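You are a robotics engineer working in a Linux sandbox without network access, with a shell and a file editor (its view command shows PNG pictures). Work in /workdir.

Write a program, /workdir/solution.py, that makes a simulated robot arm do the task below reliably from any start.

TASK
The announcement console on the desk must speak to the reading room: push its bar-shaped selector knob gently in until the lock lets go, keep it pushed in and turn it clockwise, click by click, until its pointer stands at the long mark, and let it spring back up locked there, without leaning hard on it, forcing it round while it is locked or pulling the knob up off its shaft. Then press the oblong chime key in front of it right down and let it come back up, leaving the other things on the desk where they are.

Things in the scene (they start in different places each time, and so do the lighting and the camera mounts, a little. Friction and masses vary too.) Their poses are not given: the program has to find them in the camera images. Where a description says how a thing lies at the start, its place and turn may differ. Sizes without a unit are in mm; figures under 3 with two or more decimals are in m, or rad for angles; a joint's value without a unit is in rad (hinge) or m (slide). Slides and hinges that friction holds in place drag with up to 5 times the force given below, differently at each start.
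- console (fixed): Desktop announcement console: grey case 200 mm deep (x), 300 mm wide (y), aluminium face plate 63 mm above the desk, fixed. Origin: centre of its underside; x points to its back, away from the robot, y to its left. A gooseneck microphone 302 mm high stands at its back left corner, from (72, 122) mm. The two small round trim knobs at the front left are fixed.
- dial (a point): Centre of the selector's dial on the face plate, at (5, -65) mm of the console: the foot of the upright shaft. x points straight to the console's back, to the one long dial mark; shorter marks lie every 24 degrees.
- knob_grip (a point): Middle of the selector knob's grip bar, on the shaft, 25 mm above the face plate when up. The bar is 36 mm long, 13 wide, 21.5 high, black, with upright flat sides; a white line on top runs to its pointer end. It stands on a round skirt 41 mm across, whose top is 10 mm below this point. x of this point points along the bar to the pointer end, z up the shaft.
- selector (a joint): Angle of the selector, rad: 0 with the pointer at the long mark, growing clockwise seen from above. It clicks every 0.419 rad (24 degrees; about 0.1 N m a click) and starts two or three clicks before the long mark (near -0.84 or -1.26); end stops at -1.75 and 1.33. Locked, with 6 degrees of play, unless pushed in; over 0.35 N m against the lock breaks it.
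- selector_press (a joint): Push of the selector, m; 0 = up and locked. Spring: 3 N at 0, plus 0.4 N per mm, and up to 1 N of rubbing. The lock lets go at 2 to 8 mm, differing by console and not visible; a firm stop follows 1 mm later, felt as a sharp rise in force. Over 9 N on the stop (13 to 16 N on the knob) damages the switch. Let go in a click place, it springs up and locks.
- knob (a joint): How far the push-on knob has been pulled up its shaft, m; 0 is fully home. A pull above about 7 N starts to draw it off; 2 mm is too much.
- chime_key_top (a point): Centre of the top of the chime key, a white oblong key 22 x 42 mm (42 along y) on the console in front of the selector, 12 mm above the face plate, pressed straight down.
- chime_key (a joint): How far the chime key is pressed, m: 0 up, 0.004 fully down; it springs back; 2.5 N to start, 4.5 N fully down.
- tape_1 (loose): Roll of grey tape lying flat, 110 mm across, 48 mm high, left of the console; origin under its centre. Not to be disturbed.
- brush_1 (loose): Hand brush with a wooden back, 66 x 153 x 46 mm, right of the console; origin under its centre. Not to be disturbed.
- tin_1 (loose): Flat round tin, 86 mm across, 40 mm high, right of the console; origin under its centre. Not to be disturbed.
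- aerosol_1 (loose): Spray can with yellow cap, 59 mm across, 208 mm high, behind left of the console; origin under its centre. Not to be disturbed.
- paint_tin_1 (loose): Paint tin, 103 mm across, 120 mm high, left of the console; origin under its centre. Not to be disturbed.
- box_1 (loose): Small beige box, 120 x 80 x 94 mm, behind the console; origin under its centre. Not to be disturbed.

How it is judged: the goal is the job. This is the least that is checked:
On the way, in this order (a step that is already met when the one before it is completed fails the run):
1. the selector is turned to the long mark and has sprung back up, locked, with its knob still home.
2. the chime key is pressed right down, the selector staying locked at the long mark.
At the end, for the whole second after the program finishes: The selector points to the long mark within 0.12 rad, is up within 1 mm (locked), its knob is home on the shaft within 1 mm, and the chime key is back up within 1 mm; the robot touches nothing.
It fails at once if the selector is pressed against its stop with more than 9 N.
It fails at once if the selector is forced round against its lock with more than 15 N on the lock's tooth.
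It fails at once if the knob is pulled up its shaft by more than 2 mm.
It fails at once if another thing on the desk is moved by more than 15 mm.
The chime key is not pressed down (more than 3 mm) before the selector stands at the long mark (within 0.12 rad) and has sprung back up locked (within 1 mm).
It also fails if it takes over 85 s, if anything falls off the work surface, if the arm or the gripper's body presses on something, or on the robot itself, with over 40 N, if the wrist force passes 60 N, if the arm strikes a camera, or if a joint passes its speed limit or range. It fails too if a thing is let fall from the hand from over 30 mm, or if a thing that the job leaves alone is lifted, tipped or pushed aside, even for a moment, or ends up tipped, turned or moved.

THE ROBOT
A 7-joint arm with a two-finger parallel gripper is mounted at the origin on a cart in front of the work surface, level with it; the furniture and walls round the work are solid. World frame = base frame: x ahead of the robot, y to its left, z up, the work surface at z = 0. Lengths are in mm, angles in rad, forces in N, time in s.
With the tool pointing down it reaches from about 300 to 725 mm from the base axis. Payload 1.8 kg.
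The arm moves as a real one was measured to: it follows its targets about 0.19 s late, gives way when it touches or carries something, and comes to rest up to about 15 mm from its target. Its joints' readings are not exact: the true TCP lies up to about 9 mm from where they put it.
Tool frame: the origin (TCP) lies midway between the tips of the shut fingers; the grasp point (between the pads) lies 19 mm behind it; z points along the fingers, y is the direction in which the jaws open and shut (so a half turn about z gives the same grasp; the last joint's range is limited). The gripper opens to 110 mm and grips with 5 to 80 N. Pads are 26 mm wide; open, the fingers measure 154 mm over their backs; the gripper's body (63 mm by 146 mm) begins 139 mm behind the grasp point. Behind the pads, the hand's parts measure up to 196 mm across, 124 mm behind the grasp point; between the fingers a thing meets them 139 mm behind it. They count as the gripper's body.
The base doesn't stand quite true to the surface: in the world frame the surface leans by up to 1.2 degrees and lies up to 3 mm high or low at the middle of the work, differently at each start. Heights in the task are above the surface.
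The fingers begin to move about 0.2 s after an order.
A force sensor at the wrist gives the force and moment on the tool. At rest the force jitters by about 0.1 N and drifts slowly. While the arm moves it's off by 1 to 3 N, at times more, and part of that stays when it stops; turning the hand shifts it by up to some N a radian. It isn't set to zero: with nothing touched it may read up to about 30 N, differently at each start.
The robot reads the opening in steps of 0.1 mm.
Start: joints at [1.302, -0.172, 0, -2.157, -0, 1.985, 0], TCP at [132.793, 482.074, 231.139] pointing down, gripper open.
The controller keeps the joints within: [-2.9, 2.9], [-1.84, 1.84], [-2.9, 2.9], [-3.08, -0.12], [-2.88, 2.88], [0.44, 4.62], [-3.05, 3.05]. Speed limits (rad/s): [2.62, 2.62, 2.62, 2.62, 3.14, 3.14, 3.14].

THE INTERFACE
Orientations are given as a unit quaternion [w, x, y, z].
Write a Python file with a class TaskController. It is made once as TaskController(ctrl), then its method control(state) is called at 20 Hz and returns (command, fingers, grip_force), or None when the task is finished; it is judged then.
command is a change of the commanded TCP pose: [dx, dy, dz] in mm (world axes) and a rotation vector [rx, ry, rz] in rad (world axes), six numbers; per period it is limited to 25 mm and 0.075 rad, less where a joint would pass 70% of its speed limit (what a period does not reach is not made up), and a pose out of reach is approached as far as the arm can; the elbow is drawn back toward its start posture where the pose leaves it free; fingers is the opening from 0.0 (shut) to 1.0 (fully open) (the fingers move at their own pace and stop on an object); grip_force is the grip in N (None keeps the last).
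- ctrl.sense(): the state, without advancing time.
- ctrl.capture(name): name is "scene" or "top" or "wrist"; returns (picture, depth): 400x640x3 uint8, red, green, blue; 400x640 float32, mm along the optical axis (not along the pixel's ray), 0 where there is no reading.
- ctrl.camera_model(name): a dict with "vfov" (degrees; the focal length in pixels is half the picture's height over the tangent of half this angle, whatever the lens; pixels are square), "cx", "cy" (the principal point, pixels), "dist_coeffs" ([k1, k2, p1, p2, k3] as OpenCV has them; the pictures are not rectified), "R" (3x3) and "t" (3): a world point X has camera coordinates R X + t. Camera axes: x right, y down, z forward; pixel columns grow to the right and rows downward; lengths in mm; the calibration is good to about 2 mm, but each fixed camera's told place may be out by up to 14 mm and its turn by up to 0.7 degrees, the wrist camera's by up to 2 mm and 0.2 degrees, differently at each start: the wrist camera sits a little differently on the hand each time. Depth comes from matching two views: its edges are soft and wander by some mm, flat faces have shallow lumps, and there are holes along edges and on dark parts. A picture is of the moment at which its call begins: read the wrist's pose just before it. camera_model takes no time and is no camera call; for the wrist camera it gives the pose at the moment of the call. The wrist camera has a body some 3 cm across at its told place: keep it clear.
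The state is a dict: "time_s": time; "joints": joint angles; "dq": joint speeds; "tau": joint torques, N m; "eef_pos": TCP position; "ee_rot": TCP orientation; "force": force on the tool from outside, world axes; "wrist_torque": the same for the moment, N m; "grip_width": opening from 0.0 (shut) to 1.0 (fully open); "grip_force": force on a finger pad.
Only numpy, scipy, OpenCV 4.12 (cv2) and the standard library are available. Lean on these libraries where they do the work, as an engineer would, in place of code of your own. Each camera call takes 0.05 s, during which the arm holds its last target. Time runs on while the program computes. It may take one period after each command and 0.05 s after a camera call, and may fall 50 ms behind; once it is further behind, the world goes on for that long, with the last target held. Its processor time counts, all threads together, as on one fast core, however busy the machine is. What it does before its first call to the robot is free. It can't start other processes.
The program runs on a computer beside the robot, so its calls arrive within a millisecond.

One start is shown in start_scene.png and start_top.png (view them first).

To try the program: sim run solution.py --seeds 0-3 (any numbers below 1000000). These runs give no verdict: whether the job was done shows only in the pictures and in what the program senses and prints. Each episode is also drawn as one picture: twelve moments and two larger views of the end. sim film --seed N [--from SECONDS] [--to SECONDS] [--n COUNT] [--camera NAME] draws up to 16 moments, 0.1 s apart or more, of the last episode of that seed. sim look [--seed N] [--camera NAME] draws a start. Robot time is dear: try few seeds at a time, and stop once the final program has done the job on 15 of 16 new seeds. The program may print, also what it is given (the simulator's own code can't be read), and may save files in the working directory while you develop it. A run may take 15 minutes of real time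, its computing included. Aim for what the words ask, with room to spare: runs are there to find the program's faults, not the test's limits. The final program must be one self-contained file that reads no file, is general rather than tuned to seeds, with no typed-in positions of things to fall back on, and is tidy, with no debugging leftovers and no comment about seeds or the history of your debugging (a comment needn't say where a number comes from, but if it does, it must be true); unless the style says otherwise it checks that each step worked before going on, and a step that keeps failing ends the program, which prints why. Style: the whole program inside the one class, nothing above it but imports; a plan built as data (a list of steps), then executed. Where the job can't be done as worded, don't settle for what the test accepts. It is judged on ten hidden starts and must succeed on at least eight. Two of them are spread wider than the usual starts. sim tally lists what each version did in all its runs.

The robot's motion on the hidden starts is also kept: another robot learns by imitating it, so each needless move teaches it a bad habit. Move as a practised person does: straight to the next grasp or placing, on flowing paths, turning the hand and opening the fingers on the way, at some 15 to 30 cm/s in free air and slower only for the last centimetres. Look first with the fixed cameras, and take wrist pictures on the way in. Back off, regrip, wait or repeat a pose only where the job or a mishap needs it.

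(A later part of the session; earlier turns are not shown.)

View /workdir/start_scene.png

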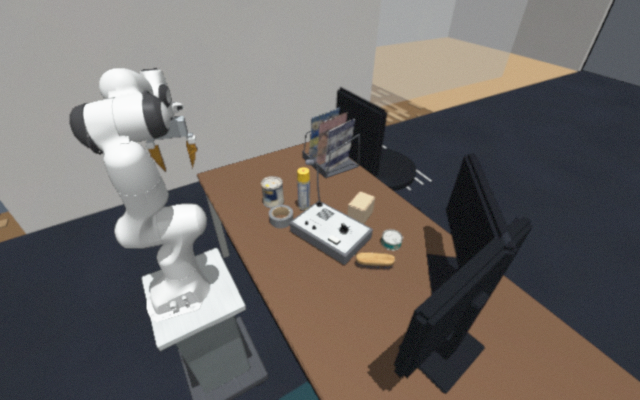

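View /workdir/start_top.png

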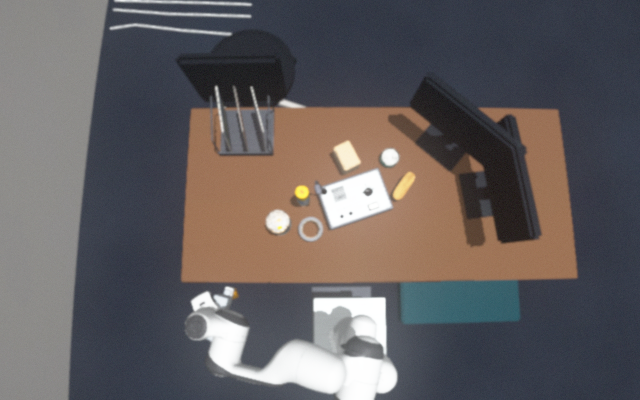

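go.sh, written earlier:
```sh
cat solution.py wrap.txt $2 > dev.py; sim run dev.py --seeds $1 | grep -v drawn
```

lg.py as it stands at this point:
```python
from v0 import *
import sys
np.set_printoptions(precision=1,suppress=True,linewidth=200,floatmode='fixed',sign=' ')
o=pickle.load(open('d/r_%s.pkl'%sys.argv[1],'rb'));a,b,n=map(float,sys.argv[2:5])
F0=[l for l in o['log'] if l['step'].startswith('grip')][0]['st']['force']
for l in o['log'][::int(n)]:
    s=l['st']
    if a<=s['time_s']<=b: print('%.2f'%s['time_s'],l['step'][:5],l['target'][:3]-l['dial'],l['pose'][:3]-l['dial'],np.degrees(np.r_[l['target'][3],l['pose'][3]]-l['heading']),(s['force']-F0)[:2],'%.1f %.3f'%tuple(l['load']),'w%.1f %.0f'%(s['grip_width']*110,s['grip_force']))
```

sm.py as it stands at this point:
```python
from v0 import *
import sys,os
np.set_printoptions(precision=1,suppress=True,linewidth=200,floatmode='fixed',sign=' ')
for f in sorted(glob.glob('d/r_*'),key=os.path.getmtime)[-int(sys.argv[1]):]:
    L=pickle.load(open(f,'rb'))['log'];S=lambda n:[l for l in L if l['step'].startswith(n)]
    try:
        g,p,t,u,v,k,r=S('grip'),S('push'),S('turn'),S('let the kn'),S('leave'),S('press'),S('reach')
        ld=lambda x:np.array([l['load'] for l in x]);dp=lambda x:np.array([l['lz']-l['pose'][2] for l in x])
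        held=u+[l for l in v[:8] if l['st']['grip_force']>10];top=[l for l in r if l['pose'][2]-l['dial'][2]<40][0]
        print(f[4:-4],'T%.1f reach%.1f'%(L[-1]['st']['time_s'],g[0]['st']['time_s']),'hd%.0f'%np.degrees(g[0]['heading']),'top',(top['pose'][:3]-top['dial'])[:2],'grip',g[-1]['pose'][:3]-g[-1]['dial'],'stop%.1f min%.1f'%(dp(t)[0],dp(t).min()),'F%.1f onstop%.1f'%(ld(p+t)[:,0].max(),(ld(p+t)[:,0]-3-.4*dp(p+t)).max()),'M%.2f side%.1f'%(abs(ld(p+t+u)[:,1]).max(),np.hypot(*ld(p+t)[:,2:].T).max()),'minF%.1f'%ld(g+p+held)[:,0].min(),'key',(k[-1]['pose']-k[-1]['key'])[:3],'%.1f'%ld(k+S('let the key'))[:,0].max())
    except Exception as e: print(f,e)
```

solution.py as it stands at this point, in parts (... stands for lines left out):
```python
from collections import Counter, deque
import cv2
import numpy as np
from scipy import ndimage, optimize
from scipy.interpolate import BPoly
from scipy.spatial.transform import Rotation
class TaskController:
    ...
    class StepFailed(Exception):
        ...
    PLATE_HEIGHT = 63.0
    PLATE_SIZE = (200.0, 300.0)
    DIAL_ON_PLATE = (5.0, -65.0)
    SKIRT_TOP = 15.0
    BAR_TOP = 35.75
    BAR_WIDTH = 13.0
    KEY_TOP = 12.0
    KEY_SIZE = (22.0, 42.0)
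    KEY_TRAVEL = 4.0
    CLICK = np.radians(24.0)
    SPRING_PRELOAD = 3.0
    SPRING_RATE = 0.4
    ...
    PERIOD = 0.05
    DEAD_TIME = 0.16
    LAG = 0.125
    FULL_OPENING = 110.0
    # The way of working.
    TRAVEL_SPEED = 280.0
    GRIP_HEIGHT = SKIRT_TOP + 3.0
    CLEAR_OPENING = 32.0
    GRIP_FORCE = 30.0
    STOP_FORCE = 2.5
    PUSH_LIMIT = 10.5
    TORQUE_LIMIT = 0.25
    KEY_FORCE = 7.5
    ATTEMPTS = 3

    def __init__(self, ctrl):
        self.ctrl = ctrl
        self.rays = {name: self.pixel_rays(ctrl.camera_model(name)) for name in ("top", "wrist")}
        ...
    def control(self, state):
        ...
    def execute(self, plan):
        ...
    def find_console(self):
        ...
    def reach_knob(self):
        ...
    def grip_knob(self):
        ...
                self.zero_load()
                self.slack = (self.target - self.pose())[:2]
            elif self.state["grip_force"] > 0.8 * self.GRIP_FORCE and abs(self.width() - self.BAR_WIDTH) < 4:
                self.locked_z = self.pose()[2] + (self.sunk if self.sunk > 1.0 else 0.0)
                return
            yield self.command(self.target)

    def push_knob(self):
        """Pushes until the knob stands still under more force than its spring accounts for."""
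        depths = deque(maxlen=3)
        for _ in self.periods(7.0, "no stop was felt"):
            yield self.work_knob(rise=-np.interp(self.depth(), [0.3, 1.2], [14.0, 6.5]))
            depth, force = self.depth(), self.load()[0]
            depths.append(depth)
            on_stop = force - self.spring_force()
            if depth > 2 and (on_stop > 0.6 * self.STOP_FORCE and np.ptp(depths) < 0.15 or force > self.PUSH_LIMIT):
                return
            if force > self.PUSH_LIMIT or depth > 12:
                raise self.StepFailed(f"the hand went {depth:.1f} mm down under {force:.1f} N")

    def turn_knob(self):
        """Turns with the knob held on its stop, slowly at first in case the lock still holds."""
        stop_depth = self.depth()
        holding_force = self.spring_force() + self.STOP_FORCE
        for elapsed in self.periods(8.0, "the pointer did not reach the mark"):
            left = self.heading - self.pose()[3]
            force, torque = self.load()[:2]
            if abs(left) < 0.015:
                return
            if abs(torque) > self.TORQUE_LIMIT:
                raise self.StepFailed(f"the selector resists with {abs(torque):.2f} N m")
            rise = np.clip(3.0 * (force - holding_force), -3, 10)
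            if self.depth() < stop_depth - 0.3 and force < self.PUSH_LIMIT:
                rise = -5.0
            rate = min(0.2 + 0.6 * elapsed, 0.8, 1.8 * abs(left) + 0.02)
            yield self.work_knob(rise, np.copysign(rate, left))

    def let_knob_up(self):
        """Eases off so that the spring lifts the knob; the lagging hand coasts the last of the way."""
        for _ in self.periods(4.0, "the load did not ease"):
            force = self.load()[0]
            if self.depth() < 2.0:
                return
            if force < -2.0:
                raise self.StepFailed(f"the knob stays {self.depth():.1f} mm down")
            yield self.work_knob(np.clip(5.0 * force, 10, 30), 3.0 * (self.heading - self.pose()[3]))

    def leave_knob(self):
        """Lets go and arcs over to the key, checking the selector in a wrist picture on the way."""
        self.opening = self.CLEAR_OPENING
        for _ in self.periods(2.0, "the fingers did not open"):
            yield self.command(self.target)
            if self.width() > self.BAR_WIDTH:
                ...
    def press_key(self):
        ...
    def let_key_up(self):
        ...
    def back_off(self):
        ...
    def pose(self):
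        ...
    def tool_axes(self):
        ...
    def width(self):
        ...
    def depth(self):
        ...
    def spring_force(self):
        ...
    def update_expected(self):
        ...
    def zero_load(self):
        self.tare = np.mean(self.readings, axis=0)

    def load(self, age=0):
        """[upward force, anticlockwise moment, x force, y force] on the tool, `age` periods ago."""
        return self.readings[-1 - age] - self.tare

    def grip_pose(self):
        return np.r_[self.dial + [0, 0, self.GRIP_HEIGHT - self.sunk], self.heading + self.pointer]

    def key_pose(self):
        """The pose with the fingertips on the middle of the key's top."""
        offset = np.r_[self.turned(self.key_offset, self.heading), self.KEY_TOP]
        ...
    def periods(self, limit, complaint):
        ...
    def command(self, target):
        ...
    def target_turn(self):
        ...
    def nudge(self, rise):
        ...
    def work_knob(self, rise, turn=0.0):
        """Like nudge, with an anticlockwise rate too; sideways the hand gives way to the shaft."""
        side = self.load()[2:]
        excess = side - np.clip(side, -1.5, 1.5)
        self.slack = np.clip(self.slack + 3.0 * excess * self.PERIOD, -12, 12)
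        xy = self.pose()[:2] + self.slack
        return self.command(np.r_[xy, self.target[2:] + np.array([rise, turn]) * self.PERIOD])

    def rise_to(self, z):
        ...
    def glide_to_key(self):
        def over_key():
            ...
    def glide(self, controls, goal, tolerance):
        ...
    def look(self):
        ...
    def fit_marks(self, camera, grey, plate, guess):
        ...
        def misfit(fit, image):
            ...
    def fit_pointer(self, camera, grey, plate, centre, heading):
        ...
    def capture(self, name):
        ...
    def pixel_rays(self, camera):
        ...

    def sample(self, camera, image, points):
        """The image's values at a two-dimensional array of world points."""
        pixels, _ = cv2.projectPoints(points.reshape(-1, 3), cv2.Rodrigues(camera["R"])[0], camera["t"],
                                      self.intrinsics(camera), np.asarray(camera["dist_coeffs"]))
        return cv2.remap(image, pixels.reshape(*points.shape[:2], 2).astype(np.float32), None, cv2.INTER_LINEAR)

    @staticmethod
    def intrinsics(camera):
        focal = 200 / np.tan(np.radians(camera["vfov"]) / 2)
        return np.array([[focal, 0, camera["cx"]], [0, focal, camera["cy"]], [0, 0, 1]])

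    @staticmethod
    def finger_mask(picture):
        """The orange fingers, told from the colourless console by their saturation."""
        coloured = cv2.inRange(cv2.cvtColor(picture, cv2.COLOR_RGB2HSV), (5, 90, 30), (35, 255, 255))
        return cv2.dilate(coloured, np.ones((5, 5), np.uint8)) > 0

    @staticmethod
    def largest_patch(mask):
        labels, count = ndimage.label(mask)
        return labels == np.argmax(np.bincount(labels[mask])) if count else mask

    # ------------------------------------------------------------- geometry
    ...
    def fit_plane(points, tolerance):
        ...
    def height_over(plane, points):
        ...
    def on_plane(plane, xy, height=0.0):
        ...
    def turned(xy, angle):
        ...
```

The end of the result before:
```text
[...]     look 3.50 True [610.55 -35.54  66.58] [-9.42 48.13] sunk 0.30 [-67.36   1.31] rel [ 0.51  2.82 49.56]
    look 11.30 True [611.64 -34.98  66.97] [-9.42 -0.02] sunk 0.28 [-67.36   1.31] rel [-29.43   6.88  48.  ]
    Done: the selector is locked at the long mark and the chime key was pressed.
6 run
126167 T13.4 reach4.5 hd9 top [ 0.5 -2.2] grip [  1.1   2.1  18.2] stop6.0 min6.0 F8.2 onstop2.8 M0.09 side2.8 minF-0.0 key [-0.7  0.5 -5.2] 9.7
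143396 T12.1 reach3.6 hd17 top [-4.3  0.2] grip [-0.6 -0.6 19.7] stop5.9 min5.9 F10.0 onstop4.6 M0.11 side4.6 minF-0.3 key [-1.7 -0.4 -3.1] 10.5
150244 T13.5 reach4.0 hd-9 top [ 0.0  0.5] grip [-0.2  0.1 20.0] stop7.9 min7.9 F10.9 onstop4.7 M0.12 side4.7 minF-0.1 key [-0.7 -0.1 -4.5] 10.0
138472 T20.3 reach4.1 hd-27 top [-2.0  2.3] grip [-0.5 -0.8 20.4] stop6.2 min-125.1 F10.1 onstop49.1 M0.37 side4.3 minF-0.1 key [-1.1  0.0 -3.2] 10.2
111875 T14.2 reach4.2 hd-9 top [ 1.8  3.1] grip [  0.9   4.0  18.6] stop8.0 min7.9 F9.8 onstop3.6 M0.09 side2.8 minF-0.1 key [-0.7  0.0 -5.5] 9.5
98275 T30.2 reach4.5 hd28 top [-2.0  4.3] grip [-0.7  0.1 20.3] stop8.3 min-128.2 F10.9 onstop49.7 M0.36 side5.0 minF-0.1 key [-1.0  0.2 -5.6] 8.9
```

```bash
cd /workdir; sed -i "s/tuple(l\['load'\])/tuple(l['load'][:2])/" lg.py; python3 lg.py 138472 4.0 9 2; echo; python3 lg.py 98275 6.4 10 2; echo;  python3 lg.py 98275 13.4 18.6 2
```

```text
4.05 reach [  4.6   2.5  18.6] [ 0.5 -0.1 22.0] [ 48.0  47.9] [ 0.3 -0.2] -0.2 -0.018 w32.0 0
4.15 grip  [  4.6   2.5  18.6] [  0.5   0.1  20.6] [ 48.0  47.9] [ 0.0 -0.3] -0.1 0.004 w32.0 0
4.25 grip  [  4.6   2.5  18.6] [  0.7   0.4  20.2] [ 48.0  47.9] [-0.0  0.1] 0.2 0.005 w32.0 0
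4.35 grip  [  4.6   2.5  18.6] [  0.8   0.7  19.9] [ 48.0  47.9] [ 0.1 -0.0] 0.0 -0.004 w22.9 0
4.45 push  [  4.2   3.6  17.2] [  0.8   1.8  19.6] [ 48.0  47.9] [-2.0 -1.0] 2.0 0.011 w10.8 30
4.55 push  [  4.1   3.6  15.8] [  0.6   1.8  19.3] [ 48.0  47.8] [-1.3 -1.6] 2.4 0.012 w10.8 30
4.65 push  [  4.0   3.5  14.7] [  0.6   1.7  19.1] [ 48.0  47.8] [-0.9 -1.2] 2.5 0.016 w10.8 30
4.75 push  [  4.0   3.5  13.8] [  0.6   1.7  18.9] [ 48.0  47.7] [-1.1 -1.0] 2.7 0.016 w10.8 30
4.85 push  [  4.1   3.5  13.0] [  0.6   1.7  18.7] [ 48.0  47.7] [-1.3 -1.1] 2.6 0.016 w10.8 30
4.95 push  [  4.1   3.5  12.3] [  0.6   1.7  18.5] [ 48.0  47.7] [-1.4 -0.9] 2.9 0.032 w10.8 30
5.05 push  [  4.1   3.5  11.7] [  0.6   1.7  18.3] [ 48.0  47.6] [-1.6 -1.3] 2.8 0.027 w10.8 30
5.15 push  [  4.1   3.5  11.0] [  0.6   1.7  18.2] [ 48.0  47.6] [-1.5 -1.2] 3.3 0.027 w10.8 30
5.25 push  [  4.1   3.5  10.4] [  0.7   1.7  18.0] [ 48.0  47.6] [-1.6 -1.5] 3.2 0.032 w10.8 30
5.35 push  [ 4.0  3.5  9.7] [  0.7   1.7  17.8] [ 48.0  47.6] [-1.6 -1.6] 3.3 0.034 w10.8 30
5.45 push  [ 4.0  3.4  9.1] [  0.7   1.7  17.6] [ 48.0  47.5] [-1.6 -1.9] 3.1 0.031 w10.8 30
5.55 push  [ 4.0  3.3  8.4] [  0.7   1.7  17.2] [ 48.0  47.5] [-1.5 -2.0] 3.1 0.035 w10.8 30
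5.65 push  [ 4.0  3.2  7.8] [  0.7   1.7  16.7] [ 48.0  47.5] [-2.1 -1.9] 3.2 0.044 w10.8 30
5.75 push  [ 3.9  3.1  7.1] [  0.7   1.7  16.3] [ 48.0  47.5] [-1.7 -1.8] 3.7 0.032 w10.8 30
5.85 push  [ 3.8  3.0  6.5] [  0.7   1.7  15.9] [ 48.0  47.5] [-1.9 -2.0] 4.2 0.030 w10.8 30
5.95 push  [ 3.7  2.9  5.8] [  0.7   1.7  15.6] [ 48.0  47.6] [-2.1 -1.7] 4.1 0.022 w10.8 30
6.05 push  [ 3.6  2.9  5.2] [  0.7   1.7  15.2] [ 48.0  47.6] [-1.8 -1.5] 4.1 0.012 w10.8 30
6.15 push  [ 3.4  2.9  4.5] [  0.7   1.7  14.8] [ 48.0  47.6] [-2.1 -1.6] 4.4 0.016 w10.8 30
6.25 push  [ 3.3  2.9  3.9] [  0.7   1.8  14.4] [ 48.0  47.6] [-2.0 -1.6] 4.4 0.014 w10.8 30
6.35 push  [ 3.1  2.8  3.2] [  0.7   1.8  14.1] [ 48.0  47.7] [-1.9 -1.7] 4.6 0.017 w10.8 30
6.45 push  [ 3.0  2.9  2.6] [  0.7   1.8  13.7] [ 48.0  47.7] [-2.0 -1.5] 4.8 0.009 w10.8 30
6.55 push  [ 2.7  2.9  1.9] [  0.7   1.8  13.5] [ 48.0  47.7] [-2.8 -1.3] 7.5 0.014 w10.8 30
6.65 turn  [ 2.3  2.9  2.1] [  0.7   1.8  13.5] [ 46.7  47.7] [-2.9 -1.2] 8.8 0.011 w10.8 30
6.75 turn  [ 1.8  2.8  2.6] [  0.7   1.8  13.4] [ 45.1  47.7] [-3.1 -1.1] 10.1 0.015 w10.9 30
6.85 turn  [ 1.4  2.8  3.1] [  0.7   1.8  13.4] [ 43.2  47.2] [-2.8 -0.9] 9.3 0.090 w10.9 30
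6.95 turn  [ 1.0  2.8  3.4] [  0.8   1.7  13.4] [ 41.0  46.1] [-2.7 -0.8] 8.9 0.058 w10.9 30
7.05 turn  [ 0.6  2.7  3.6] [  0.8   1.6  13.4] [ 38.4  44.4] [-2.9 -1.3] 8.9 0.057 w10.9 30
7.15 turn  [ 0.2  2.6  3.9] [  0.8   1.5  13.5] [ 35.4  42.3] [-3.1 -1.2] 8.8 0.034 w10.9 30
7.25 turn  [-0.1  2.5  4.1] [  0.8   1.4  13.4] [ 32.1  39.9] [-2.6 -1.7] 9.0 0.015 w10.9 30
7.35 turn  [-0.4  2.3  4.2] [  0.9   1.3  13.5] [ 28.5  37.1] [-2.4 -1.2] 8.3 -0.028 w10.9 30
7.45 turn  [-0.6  2.1  4.3] [  0.9   1.1  13.5] [ 24.5  33.9] [-2.5 -1.7] 8.0 -0.061 w10.9 30
7.55 turn  [-0.7  1.9  4.3] [  0.9   1.0  13.5] [ 20.2  30.4] [-2.6 -1.4] 7.8 -0.118 w10.9 30
7.65 turn  [-0.9  1.7  4.1] [  0.9   0.8  13.5] [ 15.6  26.6] [-2.0 -1.5] 7.4 -0.163 w10.9 30
7.75 turn  [-1.0  1.5  3.8] [  0.9   0.6  13.5] [ 11.2  22.4] [-1.8 -1.4] 7.0 -0.139 w10.9 30
7.85 turn  [-1.1  1.2  3.6] [  0.9   0.4  13.5] [  7.7  18.1] [-1.9 -2.2] 6.9 -0.191 w10.9 30
7.95 turn  [-0.1  0.6  8.7] [  0.9   0.2  13.5] [ 10.2  13.9] [-1.8 -1.6] 7.3 -0.254 w10.9 30
8.05 turn  [  0.9   0.2  13.5] [ 0.8 -0.0 13.5] [ 13.9  10.4] [-1.6 -1.2] 7.2 -0.333 w10.8 30
8.15 turn  [  0.9   0.2  13.5] [  0.9   0.0  13.7] [ 13.9  11.0] [-1.8 -1.9] 4.2 -0.351 w10.9 30
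8.25 turn  [  0.9   0.2  13.5] [  1.1   0.0  14.1] [ 13.9  12.1] [-3.1 -1.0] 4.3 -0.324 w10.9 30
8.35 turn  [  0.9   0.2  13.5] [  1.1   0.1  14.1] [ 13.9  12.6] [-2.8 -1.2] 4.3 -0.316 w10.8 30
8.45 turn  [  0.9   0.2  13.5] [  1.1   0.1  14.1] [ 13.9  12.8] [-2.7 -1.2] 4.3 -0.329 w10.8 30
8.55 turn  [  0.9   0.2  13.5] [  1.2   0.8  14.0] [ 13.9  12.9] [ 0.4 -0.4] 0.2 -0.332 w27.7 0
8.65 turn  [  0.9   0.2  13.5] [  1.8   2.1  14.3] [ 13.9  13.0] [ 0.7 -0.7] 2.8 -0.319 w31.5 1
8.75 turn  [  0.9   0.2  16.5] [  1.9   2.2  14.3] [ 13.9  13.0] [ 0.7 -1.0] 2.5 -0.322 w32.0 1
8.85 turn  [  0.9   0.2  28.5] [  1.9   2.2  14.3] [ 13.9  13.0] [ 0.4 -1.1] 2.5 -0.321 w32.0 1
8.95 turn  [  0.9   0.2  45.6] [  2.5   2.2  15.3] [ 13.9  13.0] [-0.1 -0.6] 1.3 -0.320 w32.0 1

6.45 push  [ 4.6 -3.8  6.1] [ 1.0 -0.3 12.6] [ 72.9  73.4] [-2.0  0.6] 4.4 -0.004 w10.9 30
6.55 push  [ 4.4 -3.8  5.5] [ 1.0 -0.3 12.4] [ 72.9  73.4] [-2.1  0.4] 4.3 -0.012 w10.9 30
6.65 push  [ 4.2 -3.8  4.8] [ 1.0 -0.3 12.3] [ 72.9  73.4] [-2.1  0.5] 4.1 -0.013 w10.9 30
6.75 push  [ 4.1 -3.8  4.2] [ 1.0 -0.3 12.1] [ 72.9  73.4] [-1.9  0.8] 4.4 -0.011 w10.9 30
6.85 push  [ 3.9 -3.8  3.5] [ 1.0 -0.3 11.9] [ 72.9  73.4] [-2.1  0.7] 4.6 0.000 w10.9 30
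6.95 push  [ 3.6 -3.8  2.9] [ 1.0 -0.3 11.8] [ 72.9  73.4] [-2.2  0.7] 4.8 -0.005 w10.9 30
7.05 push  [ 3.4 -3.8  2.2] [ 1.1 -0.3 11.6] [ 72.9  73.4] [-2.2  0.8] 4.5 -0.004 w10.9 30
7.15 push  [ 3.1 -3.8  1.6] [ 1.1 -0.3 11.4] [ 72.9  73.4] [-2.2  0.7] 4.9 -0.010 w10.9 30
7.25 push  [ 2.8 -3.8  0.9] [ 1.1 -0.3 10.9] [ 72.9  73.4] [-2.2  0.7] 5.0 -0.006 w10.9 30
7.35 push  [ 2.5 -3.8  0.3] [ 1.1 -0.3 10.4] [ 72.9  73.4] [-2.4  0.7] 5.3 0.006 w10.9 30
7.45 push  [ 2.3 -3.8 -0.4] [ 1.1 -0.3 10.0] [ 72.9  73.4] [-2.3  0.7] 5.6 -0.001 w10.9 30
7.55 push  [ 2.0 -3.8 -1.0] [ 1.1 -0.3  9.7] [ 72.9  73.4] [-2.5  0.5] 6.2 0.004 w10.9 30
7.65 push  [ 1.7 -3.8 -1.7] [ 1.1 -0.3  9.7] [ 72.9  73.4] [-2.6  0.7] 7.1 0.000 w10.9 30
7.75 push  [ 1.3 -3.8 -2.3] [ 1.1 -0.3  9.7] [ 72.9  73.4] [-2.4  0.7] 7.4 -0.003 w10.9 30
7.85 push  [ 1.0 -3.8 -3.0] [ 1.1 -0.3  9.6] [ 72.9  73.4] [-2.5  0.8] 7.7 -0.005 w10.9 30
7.95 turn  [ 0.6 -3.8 -3.2] [ 1.0 -0.3  9.6] [ 71.7  73.3] [-2.5  0.6] 8.2 0.007 w10.9 30
8.05 turn  [ 0.3 -3.8 -3.4] [ 1.0 -0.3  9.6] [ 70.1  73.1] [-2.4  0.8] 8.1 0.024 w10.9 30
8.15 turn  [-0.1 -3.8 -3.6] [ 1.0 -0.3  9.6] [ 68.2  72.4] [-2.6  0.8] 8.4 0.045 w10.8 30
8.25 turn  [-0.3 -3.8 -3.9] [ 1.0 -0.3  9.6] [ 66.0  71.1] [-1.8  1.1] 7.7 0.086 w10.8 30
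8.35 turn  [-0.6 -3.8 -4.0] [ 0.9 -0.3  9.6] [ 63.4  69.5] [-2.1  1.1] 8.5 0.066 w10.8 30
8.45 turn  [-0.8 -3.8 -4.2] [ 0.9 -0.3  9.6] [ 60.4  67.5] [-2.0  1.6] 8.5 0.040 w10.8 30
8.55 turn  [-1.0 -3.8 -4.3] [ 0.8 -0.3  9.6] [ 57.1  65.1] [-1.9  1.5] 8.6 0.016 w10.8 30
8.65 turn  [-1.2 -3.7 -4.4] [ 0.8 -0.3  9.6] [ 53.5  62.3] [-1.6  1.8] 8.7 -0.012 w10.8 30
8.75 turn  [-1.3 -3.6 -4.3] [ 0.7 -0.3  9.6] [ 49.5  59.2] [-1.8  1.2] 8.9 -0.043 w10.8 30
8.85 turn  [-1.5 -3.6 -4.4] [ 0.7 -0.3  9.6] [ 45.2  55.8] [-1.7  1.4] 8.8 -0.098 w10.8 30
8.95 turn  [-1.7 -3.5 -4.5] [ 0.5 -0.3  9.6] [ 40.6  52.0] [-1.7  2.3] 8.6 -0.136 w10.8 30
9.05 turn  [-1.8 -3.4 -4.5] [ 0.5 -0.3  9.6] [ 36.0  47.9] [-1.2  1.5] 8.8 -0.114 w10.8 30
9.15 turn  [-1.8 -3.3 -4.6] [ 0.4 -0.2  9.6] [ 31.4  43.6] [-1.4  1.8] 8.7 -0.170 w10.8 30
9.25 turn  [-2.0 -3.3 -4.6] [ 0.3 -0.2  9.6] [ 26.8  39.2] [-1.2  1.2] 8.6 -0.215 w10.8 30
9.35 turn  [-0.2 -0.8  6.7] [ 0.2 -0.2  9.6] [ 34.8  34.6] [-0.5  1.7] 8.1 -0.275 w10.8 30
9.45 turn  [ 0.2 -0.2  9.6] [ 0.2  0.1  9.8] [ 36.9  32.2] [-0.7 -0.7] 4.8 -0.329 w10.8 30
9.55 turn  [ 0.2 -0.2  9.6] [  0.5   0.1  10.6] [ 36.9  33.7] [-3.2 -0.1] 4.4 -0.325 w10.8 30
9.65 turn  [ 0.2 -0.2  9.6] [  0.5   0.1  11.4] [ 36.9  35.0] [-2.1 -0.3] 2.5 -0.339 w10.8 30
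9.75 turn  [ 0.2 -0.2  9.6] [  0.5   0.1  11.4] [ 36.9  35.5] [-1.8 -0.8] 2.6 -0.331 w10.8 30
9.85 turn  [ 0.2 -0.2  9.6] [  0.6   0.3  11.3] [ 36.9  35.7] [ 1.1 -0.3] -0.3 -0.314 w19.9 0
9.95 turn  [ 0.2 -0.2  9.6] [  0.6   1.6  11.1] [ 36.9  35.8] [ 1.1 -0.2] -0.4 -0.315 w30.5 0

13.40 grip  [ 1.6 -0.4 11.8] [-0.7  0.3 13.6] [ 34.9  35.5] [ 1.4 -0.3] 0.1 -0.006 w32.0 0
13.50 push  [ 1.8 -0.4 11.5] [-0.4  0.4 13.7] [ 34.9  35.5] [ 1.8 -1.0] 0.2 -0.044 w10.8 30
13.60 push  [ 1.9 -0.4 10.9] [-0.3  0.4 13.7] [ 34.9  35.4] [ 0.4 -0.8] 0.7 -0.027 w10.8 30
13.70 push  [ 2.0 -0.4 10.2] [-0.3  0.4 13.7] [ 34.9  35.4] [ 0.2 -0.8] 0.5 -0.021 w10.8 30
13.80 push  [ 2.0 -0.4  9.6] [-0.3  0.4 13.7] [ 34.9  35.4] [ 0.2 -0.9] 0.7 -0.009 w10.8 30
13.90 push  [ 1.9 -0.4  8.9] [-0.3  0.4 13.7] [ 34.9  35.4] [ 0.3 -0.8] 1.0 -0.011 w10.8 30
14.00 push  [ 1.9 -0.4  8.3] [-0.3  0.4 13.7] [ 34.9  35.4] [ 0.4 -0.8] 0.7 -0.013 w10.8 30
14.10 push  [ 1.9 -0.4  7.6] [-0.3  0.4 13.6] [ 34.9  35.4] [ 0.4 -0.9] 1.1 -0.017 w10.8 30
14.20 push  [ 1.9 -0.4  7.0] [-0.3  0.4 13.6] [ 34.9  35.4] [ 0.9 -0.6] 1.4 -0.020 w10.8 30
14.30 push  [ 1.9 -0.4  6.3] [-0.4  0.4 13.5] [ 34.9  35.4] [ 0.7 -0.8] 1.6 -0.008 w10.8 30
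14.40 push  [ 1.9 -0.4  5.7] [-0.4  0.4 13.5] [ 34.9  35.4] [ 0.6 -0.7] 2.0 -0.015 w10.8 30
14.50 push  [ 1.9 -0.4  5.0] [-0.4  0.4 13.5] [ 34.9  35.4] [ 0.6 -0.9] 2.1 -0.009 w10.8 30
14.60 push  [ 1.8 -0.4  4.4] [-0.4  0.4 13.4] [ 34.9  35.4] [ 0.2 -0.6] 2.6 -0.010 w10.8 30
14.70 push  [ 1.9 -0.4  3.7] [-0.4  0.4 13.4] [ 34.9  35.4] [ 0.2 -0.8] 3.5 -0.015 w10.8 30
14.80 push  [ 1.9 -0.4  3.1] [-0.4  0.4 13.3] [ 34.9  35.4] [ 0.2 -0.7] 3.5 -0.002 w10.8 30
14.90 push  [ 1.9 -0.4  2.4] [-0.4  0.4 13.3] [ 34.9  35.4] [-0.1 -0.5] 3.9 -0.009 w10.8 30
15.00 push  [ 1.8 -0.4  1.8] [-0.4  0.4 13.2] [ 34.9  35.4] [-0.2 -0.7] 4.4 -0.003 w10.8 30
15.10 push  [ 1.8 -0.4  1.1] [-0.4  0.4 13.2] [ 34.9  35.4] [-0.1 -0.6] 4.7 -0.003 w10.8 30
15.20 push  [ 1.8 -0.4  0.5] [-0.4  0.4 13.1] [ 34.9  35.4] [-0.0 -0.5] 5.2 -0.003 w10.8 30
15.30 push  [ 1.8 -0.4 -0.2] [-0.4  0.4 13.0] [ 34.9  35.4] [-0.3 -0.7] 5.3 -0.011 w10.8 30
15.40 push  [ 1.8 -0.4 -0.8] [-0.4  0.4 12.9] [ 34.9  35.4] [-0.2 -0.6] 5.6 0.006 w10.8 30
15.50 push  [ 1.7 -0.4 -1.5] [-0.4  0.4 12.6] [ 34.9  35.4] [-0.2 -0.7] 5.7 -0.003 w10.8 30
15.60 push  [ 1.6 -0.4 -2.1] [-0.4  0.4 12.3] [ 34.9  35.4] [-0.3 -0.6] 5.6 0.000 w10.8 30
15.70 push  [ 1.5 -0.4 -2.8] [-0.4  0.4 12.0] [ 34.9  35.4] [-0.4 -0.3] 5.9 0.003 w10.8 30
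15.80 push  [ 1.5 -0.4 -3.4] [-0.4  0.4 11.8] [ 34.9  35.4] [-0.6 -0.5] 6.9 0.007 w10.8 30
15.90 push  [ 1.3 -0.4 -4.1] [-0.4  0.4 11.8] [ 34.9  35.4] [-0.7 -0.4] 6.9 0.006 w10.8 30
16.00 push  [ 1.1 -0.4 -4.7] [-0.4  0.5 11.8] [ 34.9  35.4] [-0.6 -0.5] 7.3 0.008 w10.8 30
16.10 push  [ 0.9 -0.4 -5.4] [-0.4  0.4 11.7] [ 34.9  35.4] [-1.0 -0.3] 7.8 0.016 w10.8 30
16.20 turn  [ 0.6 -0.4 -5.6] [-0.4  0.4 11.7] [ 33.7  35.4] [-1.0 -0.3] 8.5 0.003 w10.8 30
16.30 turn  [ 0.4 -0.4 -5.7] [-0.4  0.4 11.7] [ 32.1  35.2] [-1.1 -0.4] 8.7 0.042 w10.8 30
16.40 turn  [ 0.0 -0.4 -5.6] [-0.4  0.4 11.7] [ 30.2  34.4] [-1.1 -0.4] 9.4 0.046 w10.8 30
16.50 turn  [-0.3 -0.4 -5.5] [-0.4  0.4 11.7] [ 27.9  33.1] [-1.4 -0.0] 9.4 0.033 w10.8 30
16.60 turn  [-0.7 -0.4 -5.3] [-0.4  0.4 11.7] [ 25.3  31.4] [-1.3 -0.2] 9.5 0.009 w10.8 30
16.70 turn  [-1.0 -0.4 -5.1] [-0.4  0.4 11.6] [ 22.4  29.4] [-1.4 -0.2] 9.7 -0.013 w10.8 30
16.80 turn  [-1.5 -0.4 -4.8] [-0.4  0.4 11.6] [ 19.1  27.0] [-2.0  0.1] 10.4 -0.049 w10.8 30
16.90 turn  [-2.0 -0.4 -4.2] [-0.5  0.4 11.6] [ 15.4  24.3] [-1.5  0.7] 10.7 -0.057 w10.8 30
17.00 turn  [-2.4 -0.4 -4.0] [-0.6  0.4 11.6] [ 11.5  21.3] [-1.3  0.4] 9.6 -0.042 w10.8 30
17.10 turn  [-2.8 -0.4 -3.7] [-0.6  0.4 11.7] [  8.0  17.9] [-1.2  0.7] 10.1 -0.080 w10.8 30
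17.20 turn  [-3.0 -0.3 -3.6] [-0.6  0.5 11.7] [  5.1  14.3] [-0.8  0.5] 9.5 -0.141 w10.8 30
17.30 turn  [-3.3 -0.2 -3.4] [-0.7  0.6 11.6] [  2.9  10.9] [-1.1  0.8] 9.6 -0.181 w10.8 30
17.40 turn  [-3.5 -0.2 -3.4] [-0.8  0.6 11.6] [ 1.3  7.8] [-0.6  1.0] 9.3 -0.217 w10.8 30
17.50 turn  [-3.7 -0.1 -3.4] [-0.8  0.7 11.7] [ 0.1  5.3] [ 0.2  0.8] 8.9 -0.244 w10.8 30
17.60 turn  [-0.8  0.7 11.6] [-0.8  0.7 11.6] [ 4.3  3.4] [-0.5  0.3] 9.1 -0.270 w10.8 30
17.70 turn  [-0.8  0.7 11.6] [-0.6  0.7 12.2] [ 4.3  2.9] [-0.6  0.1] 4.0 -0.308 w10.8 30
17.80 turn  [-0.8  0.7 11.6] [-0.4  0.7 13.3] [ 4.3  3.2] [-2.7 -0.2] 4.5 -0.292 w10.8 30
17.90 turn  [-0.8  0.7 11.6] [-0.4  0.8 13.7] [ 4.3  3.4] [-2.8 -0.4] 4.3 -0.291 w10.8 30
18.00 turn  [-0.8  0.7 11.6] [-0.4  0.8 13.7] [ 4.3  3.4] [-2.8 -0.2] 4.3 -0.281 w10.8 30
18.10 turn  [-0.8  0.7 11.6] [-0.3  0.7 13.7] [ 4.3  3.4] [ 1.9 -1.3] 2.4 -0.270 w19.9 1
18.20 turn  [-0.8  0.7 11.6] [-0.3  0.9 13.8] [ 4.3  3.5] [ 1.6 -0.6] 1.8 -0.289 w30.5 1
18.30 turn  [-0.8  0.7 11.6] [-0.2  0.9 13.8] [ 4.3  3.5] [ 1.6 -0.8] 1.9 -0.284 w31.8 1
18.40 turn  [-0.8  0.7 19.6] [-0.2  1.0 13.8] [ 4.3  3.5] [ 1.6 -0.9] 2.0 -0.280 w32.0 1
18.50 turn  [-0.8  0.7 35.6] [-0.2  1.1 13.9] [ 4.3  3.5] [ 1.2 -1.1] 1.6 -0.285 w32.0 1
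18.60 turn  [-0.8  0.7 50.7] [  0.6   1.2  15.7] [ 4.3  3.5] [ 1.9 -0.7] -1.0 -0.291 w32.0 0
```

```bash
cd /workdir; cat ed.py - > e2.py <<'E'
between('    def push_knob','    def let_knob_up','''    def push_knob(self):
        """Pushes until the force rises sharply, and beyond what the knob's spring accounts for."""
        felt = []
        for _ in self.periods(7.0, "no stop was felt"):
            yield self.work_knob(rise=-np.interp(self.depth(), [0.3, 1.2], [14.0, 6.5]))
            depth, force = self.depth(), self.load()[0]
            felt.append((depth, force))
            on_stop = min(self.recent_rise(felt, 0.4), force - self.spring_force())
            if depth > 2 and (on_stop > 1.5 or force > self.PUSH_LIMIT):
                return
            if force > self.PUSH_LIMIT or depth > 13:
                raise self.StepFailed(f"the hand went {depth:.1f} mm down under {force:.1f} N")

    def turn_knob(self):
        """Turns with the knob held on its stop, slowly at first in case the lock still holds.

        The sensor's zero shifts as the hand turns. So the push is only adjusted within a few
        millimetres, and the lock is recognised by a sharp rise of the moment, not by its level.
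        """
        stop_depth, pushed_z = self.depth(), self.target[2]
        holding_force = self.spring_force() + self.STOP_FORCE
        direction = np.sign(self.heading - self.pose()[3])
        felt = []
        for elapsed in self.periods(8.0, "the pointer did not reach the mark"):
            left = direction * (self.heading - self.pose()[3])
            if left < 0.015:
                return
            force, moment = self.load()[:2]
            felt.append((left, -direction * moment))
            resistance = self.recent_rise(felt, 0.12)
            if resistance > self.MOMENT_LIMIT:
                raise self.StepFailed(f"the selector resists with {resistance:.2f} N m")
            eased = self.target[2] - pushed_z
            if self.depth() < stop_depth - 0.35:
                rise = -5.0 if eased > -2 else 0.0
            else:
                rise = np.clip(3.0 * (force - holding_force), 0, 10) if eased < 4 else 0.0
            rate = min(0.2 + 0.6 * elapsed, 0.8, 1.8 * left + 0.02)
            yield self.work_knob(rise, direction * rate)

''')
rep("TORQUE_LIMIT = 0.25","MOMENT_LIMIT = 0.22")
rep("self.PERIOD, -12, 12)","self.PERIOD, -9, 9)")
rep('''    def grip_pose''','''    @staticmethod
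    def recent_rise(felt, span):
        """How much a load has risen over the last span of travel, from (position, load) samples."""
        position, load = felt[-1]
        return load - min(earlier for place, earlier in felt if abs(place - position) <= span)

    def grip_pose''')
open('solution.py','w').write(s)
E
python3 e2.py
python3 - <<'E'
s=open('sm.py').read()
s=s.replace("abs(ld(p+t+u)[:,1]).max()","max(a['load'][1]-min(b['load'][1] for b in t[:i+1] if abs(b['pose'][3]-a['pose'][3])<.12) for i,a in enumerate(t))")
open('sm.py','w').write(s)
E
sh go.sh 5-12 | cut -c1-150; python3 sm.py 8
```

```text
seed 5: ran (14.3 s, 0.05 s of it while the program computed)
  peaks (forces smoothed over 0.04 s; joint_speed as a share of its limit): {'wrist_N': 10.49, 'joint_speed': 0.28}
  printed:
    tag 138472
    look 2.50 True [539.43 -65.96  63.86] [-27.    47.96] sunk 0.18 [-67.46   0.87] rel [-92.47  91.7  158.08]
    look 3.05 True [537.01 -63.82  61.3 ] [-26.85  48.21] sunk 0.11 [-67.46   0.87] rel [-10.99   9.76  89.68]
    look 3.45 True [536.68 -62.79  61.09] [-26.53  47.54] sunk 0.16 [-67.46   0.87] rel [-3.7   3.89 47.67]
    look 10.25 True [536.59 -63.89  61.62] [-26.78  -0.04] sunk 0.27 [-67.46   0.87] rel [-24.98  20.41  49.09]
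    Done: the selector is locked at the long mark and the chime key was pressed.
seed 6: ran (16.6 s, 0.05 s of it while the program computed)
  peaks (forces smoothed over 0.04 s; joint_speed as a share of its limit): {'wrist_N': 9.13, 'joint_speed': 0.37}
  printed:
    tag 98275
    look 3.00 False [697.63 -82.01  65.03] [30.28 60.  ] sunk 0.00 None rel [-114.6    46.54  171.92]
    look 3.15 True [700.55 -86.84  68.42] [28.95 72.41] sunk 0.26 [-67.02   0.83] rel [-78.28  30.12 158.41]
    look 3.55 True [699.8  -85.12  68.33] [28.78 72.88] sunk 0.07 [-67.02   0.83] rel [-18.86   7.15  90.01]
    look 3.95 True [699.67 -83.82  68.33] [28.55 72.57] sunk 0.20 [-67.02   0.83] rel [-6.12  4.59 47.1 ]
    look 12.35 True [700.36 -83.96  68.13] [29.06 -0.13] sunk 0.20 [-67.02   0.83] rel [-24.44 -22.12  51.11]
    Done: the selector is locked at the long mark and the chime key was pressed.
seed 7: ran (15.45 s, 0.05 s of it while the program computed)
  peaks (forces smoothed over 0.04 s; joint_speed as a share of its limit): {'wrist_N': 9.85, 'joint_speed': 0.29}
  printed:
    tag 111875
    look 2.60 True [613.12 -38.4   69.46] [-9.61 48.03] sunk 0.56 [-66.9    1.01] rel [-100.63   83.65  157.16]
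    look 3.15 True [610.76 -36.82  66.78] [-9.43 48.63] sunk 0.34 [-66.9    1.01] rel [-8.18  6.79 92.33]
    look 3.60 True [610.66 -35.36  66.62] [-9.56 48.26] sunk 0.26 [-66.9    1.01] rel [-0.15  4.12 48.22]
    look 11.20 True [611.64 -35.03  66.96] [-9.38  0.2 ] sunk 0.33 [-66.9    1.01] rel [-28.94   7.    48.56]
    Done: the selector is locked at the long mark and the chime key was pressed.
seed 8: ran (14.75 s)
  peaks (forces smoothed over 0.04 s; joint_speed as a share of its limit): {'wrist_N': 10.27, 'joint_speed': 0.32}
  printed:
    tag 130183
    look 2.20 False [538.66  58.08  70.01] [21.11 60.  ] sunk 0.00 None rel [-118.13   44.27  173.07]
    look 2.35 True [547.81  57.66  69.75] [19.86 72.21] sunk 0.16 [-67.59   1.83] rel [-91.65  25.77 162.84]
    look 2.80 True [544.88  60.63  67.88] [20.04 71.85] sunk 0.29 [-67.59   1.83] rel [-13.41   3.37  89.48]
    look 3.15 True [544.37  61.66  67.52] [20.57 71.91] sunk 0.22 [-67.59   1.83] rel [-4.49 -2.45 48.23]
    look 10.50 True [544.01  62.24  67.76] [20.21  0.29] sunk 0.26 [-67.59   1.83] rel [-23.67  -8.69  46.77]
    Done: the selector is locked at the long mark and the chime key was pressed.
seed 9: ran (14.95 s)
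  peaks (forces smoothed over 0.04 s; joint_speed as a share of its limit): {'wrist_N': 9.79, 'joint_speed': 0.34}
  printed:
    tag 142317
    look 2.70 False [628.65 -52.56  58.81] [ 9.55 60.  ] sunk 0.00 None rel [-105.21   58.8   168.39]
    look 2.85 True [620.29 -64.41  67.98] [ 9.14 72.  ] sunk 0.11 [-67.69   0.91] rel [-64.55  49.94 148.98]
    look 3.20 True [618.47 -62.65  67.09] [ 9.37 72.07] sunk 0.18 [-67.69   0.91] rel [-8.9  14.16 96.38]
    look 3.55 True [617.86 -60.79  67.03] [ 9.06 72.24] sunk 0.19 [-67.69   0.91] rel [-0.76  2.   49.44]
    look 10.85 True [617.58 -61.69  67.29] [ 9.49 -0.2 ] sunk 0.15 [-67.69   0.91] rel [-28.46  -7.71  46.93]
    Done: the selector is locked at the long mark and the chime key was pressed.
seed 10: ran (15.2 s)
  peaks (forces smoothed over 0.04 s; joint_speed as a share of its limit): {'wrist_N': 9.81, 'joint_speed': 0.32}
  printed:
    tag 131996
    look 2.60 False [593.23 -53.11  57.44] [ 5.97 60.  ] sunk 0.00 None rel [-105.23   63.91  169.31]
    look 2.75 False [593.23 -53.11  57.44] [ 5.97 60.  ] sunk 0.00 None rel [-74.49  42.28 159.05]
    look 2.90 True [600.74 -68.87  66.49] [ 7.11 47.66] sunk 0.24 [-67.29   0.88] rel [-56.06  43.81 135.08]
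    look 3.15 True [599.67 -67.73  65.84] [ 7.14 48.02] sunk 0.23 [-67.29   0.88] rel [-20.89  22.25  91.14]
    look 3.50 True [599.28 -66.24  65.54] [ 7.27 48.08] sunk 0.23 [-67.29   0.88] rel [-5.58  0.99 46.33]
    look 11.15 True [600.67 -64.76  65.72] [7.28 0.48] sunk 0.27 [-67.29   0.88] rel [-28.48  -9.1   47.52]
    Done: the selector is locked at the long mark and the chime key was pressed.
seed 11: ran (15.05 s, 0.05 s of it while the program computed)
  peaks (forces smoothed over 0.04 s; joint_speed as a share of its limit): {'wrist_N': 10.26, 'joint_speed': 0.34}
  printed:
    tag 123624
    look 2.90 False [ 511.43 -205.5    57.47] [-9.87 60.  ] sunk 0.00 None rel [-87.94  91.77 167.96]
    look 3.05 False [ 511.43 -205.5    57.47] [-9.87 60.  ] sunk 0.00 None rel [-64.43  62.71 158.68]
    look 3.20 True [ 533.97 -216.54   64.62] [-8.88 48.04] sunk 0.23 [-69.12   1.43] rel [-65.85  53.73 138.78]
    look 3.50 True [ 532.42 -214.07   63.56] [-8.95 47.83] sunk 0.21 [-69.12   1.43] rel [-24.94  19.46  90.46]
    look 3.85 True [ 531.35 -211.48   63.42] [-8.29 47.77] sunk 0.11 [-69.12   1.43] rel [-6.8  -2.68 44.78]
    look 11.25 True [ 529.11 -210.13   63.82] [-8.48 -0.19] sunk 0.15 [-69.12   1.43] rel [-29.69   1.83  48.36]
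    Done: the selector is locked at the long mark and the chime key was pressed.
seed 12: ran (14.6 s)
  peaks (forces smoothed over 0.04 s; joint_speed as a share of its limit): {'wrist_N': 9.96, 'joint_speed': 0.31}
  printed:
    tag 117178
    look 2.60 False [611.09 -48.35  62.21] [-1.62 60.  ] sunk 0.00 None rel [-105.57   71.18  168.89]
    look 2.75 False [611.09 -48.35  62.21] [-1.62 60.  ] sunk 0.00 None rel [-75.19  48.46 159.2 ]
    look 2.90 True [614.84 -64.71  73.  ] [-2.13 47.77] sunk 0.24 [-67.11   0.45] rel [-53.39  48.68 134.18]
    look 3.15 True [614.09 -63.72  72.26] [-1.88 48.27] sunk 0.31 [-67.11   0.45] rel [-17.5   23.75  91.66]
    look 3.50 True [613.86 -61.94  71.8 ] [-2.33 48.47] sunk 0.28 [-67.11   0.45] rel [-2.6   1.73 47.79]
    look 10.30 True [615.54 -62.55  72.23] [-1.81 -0.49] sunk 0.29 [-67.11   0.45] rel [-27.89   1.08  47.53]
    Done: the selector is locked at the long mark and the chime key was pressed.
8 run
138472 T13.0 reach4.1 hd-27 top [-2.0  2.3] grip [  0.8   0.7  19.9] stop6.2 min6.2 F9.8 onstop4.3 M0.07 side4.2 minF-0.1 key [-1.5 -0.0 -3.2] 10.3
111875 T14.2 reach4.2 hd-10 top [ 1.5  1.6] grip [  1.2   3.9  18.9] stop7.9 min7.9 F9.7 onstop3.5 M0.07 side2.8 minF-0.1 key [-0.6  0.0 -5.5] 9.5
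98275 T15.3 reach4.6 hd29 top [-2.1  4.1] grip [ 0.9 -0.2 18.3] stop8.3 min8.3 F8.3 onstop2.0 M0.09 side4.0 minF-0.1 key [-1.1  0.5 -5.5] 9.0
130183 T13.4 reach3.9 hd21 top [-2.0 -0.9] grip [  1.1   0.8  19.7] stop6.3 min6.3 F9.5 onstop3.9 M0.09 side4.6 minF-0.2 key [-0.3 -0.2 -5.6] 9.7
131996 T13.9 reach5.2 hd7 top [-3.3  1.1] grip [ 1.8 -0.6 16.5] stop4.9 min4.9 F7.4 onstop2.5 M0.09 side3.4 minF-0.3 key [-1.2  0.4 -3.3] 9.0
142317 T13.7 reach5.0 hd9 top [ 2.9  4.6] grip [ 1.9 -0.3 15.6] stop3.1 min3.1 F6.5 onstop2.3 M0.11 side2.4 minF-2.8 key [-1.0  0.3 -4.4] 9.4
117178 T13.3 reach4.5 hd-2 top [ 2.0  6.3] grip [  1.5   0.8  15.7] stop4.9 min4.9 F7.4 onstop2.5 M0.12 side3.3 minF-0.1 key [-0.3  0.2 -6.4] 9.3
123624 T13.8 reach4.5 hd-8 top [-4.9 -2.6] grip [  1.1   1.8  19.1] stop8.3 min8.3 F8.2 onstop1.9 M0.06 side3.6 minF-0.1 key [-1.8  1.2 -3.0] 9.7
```

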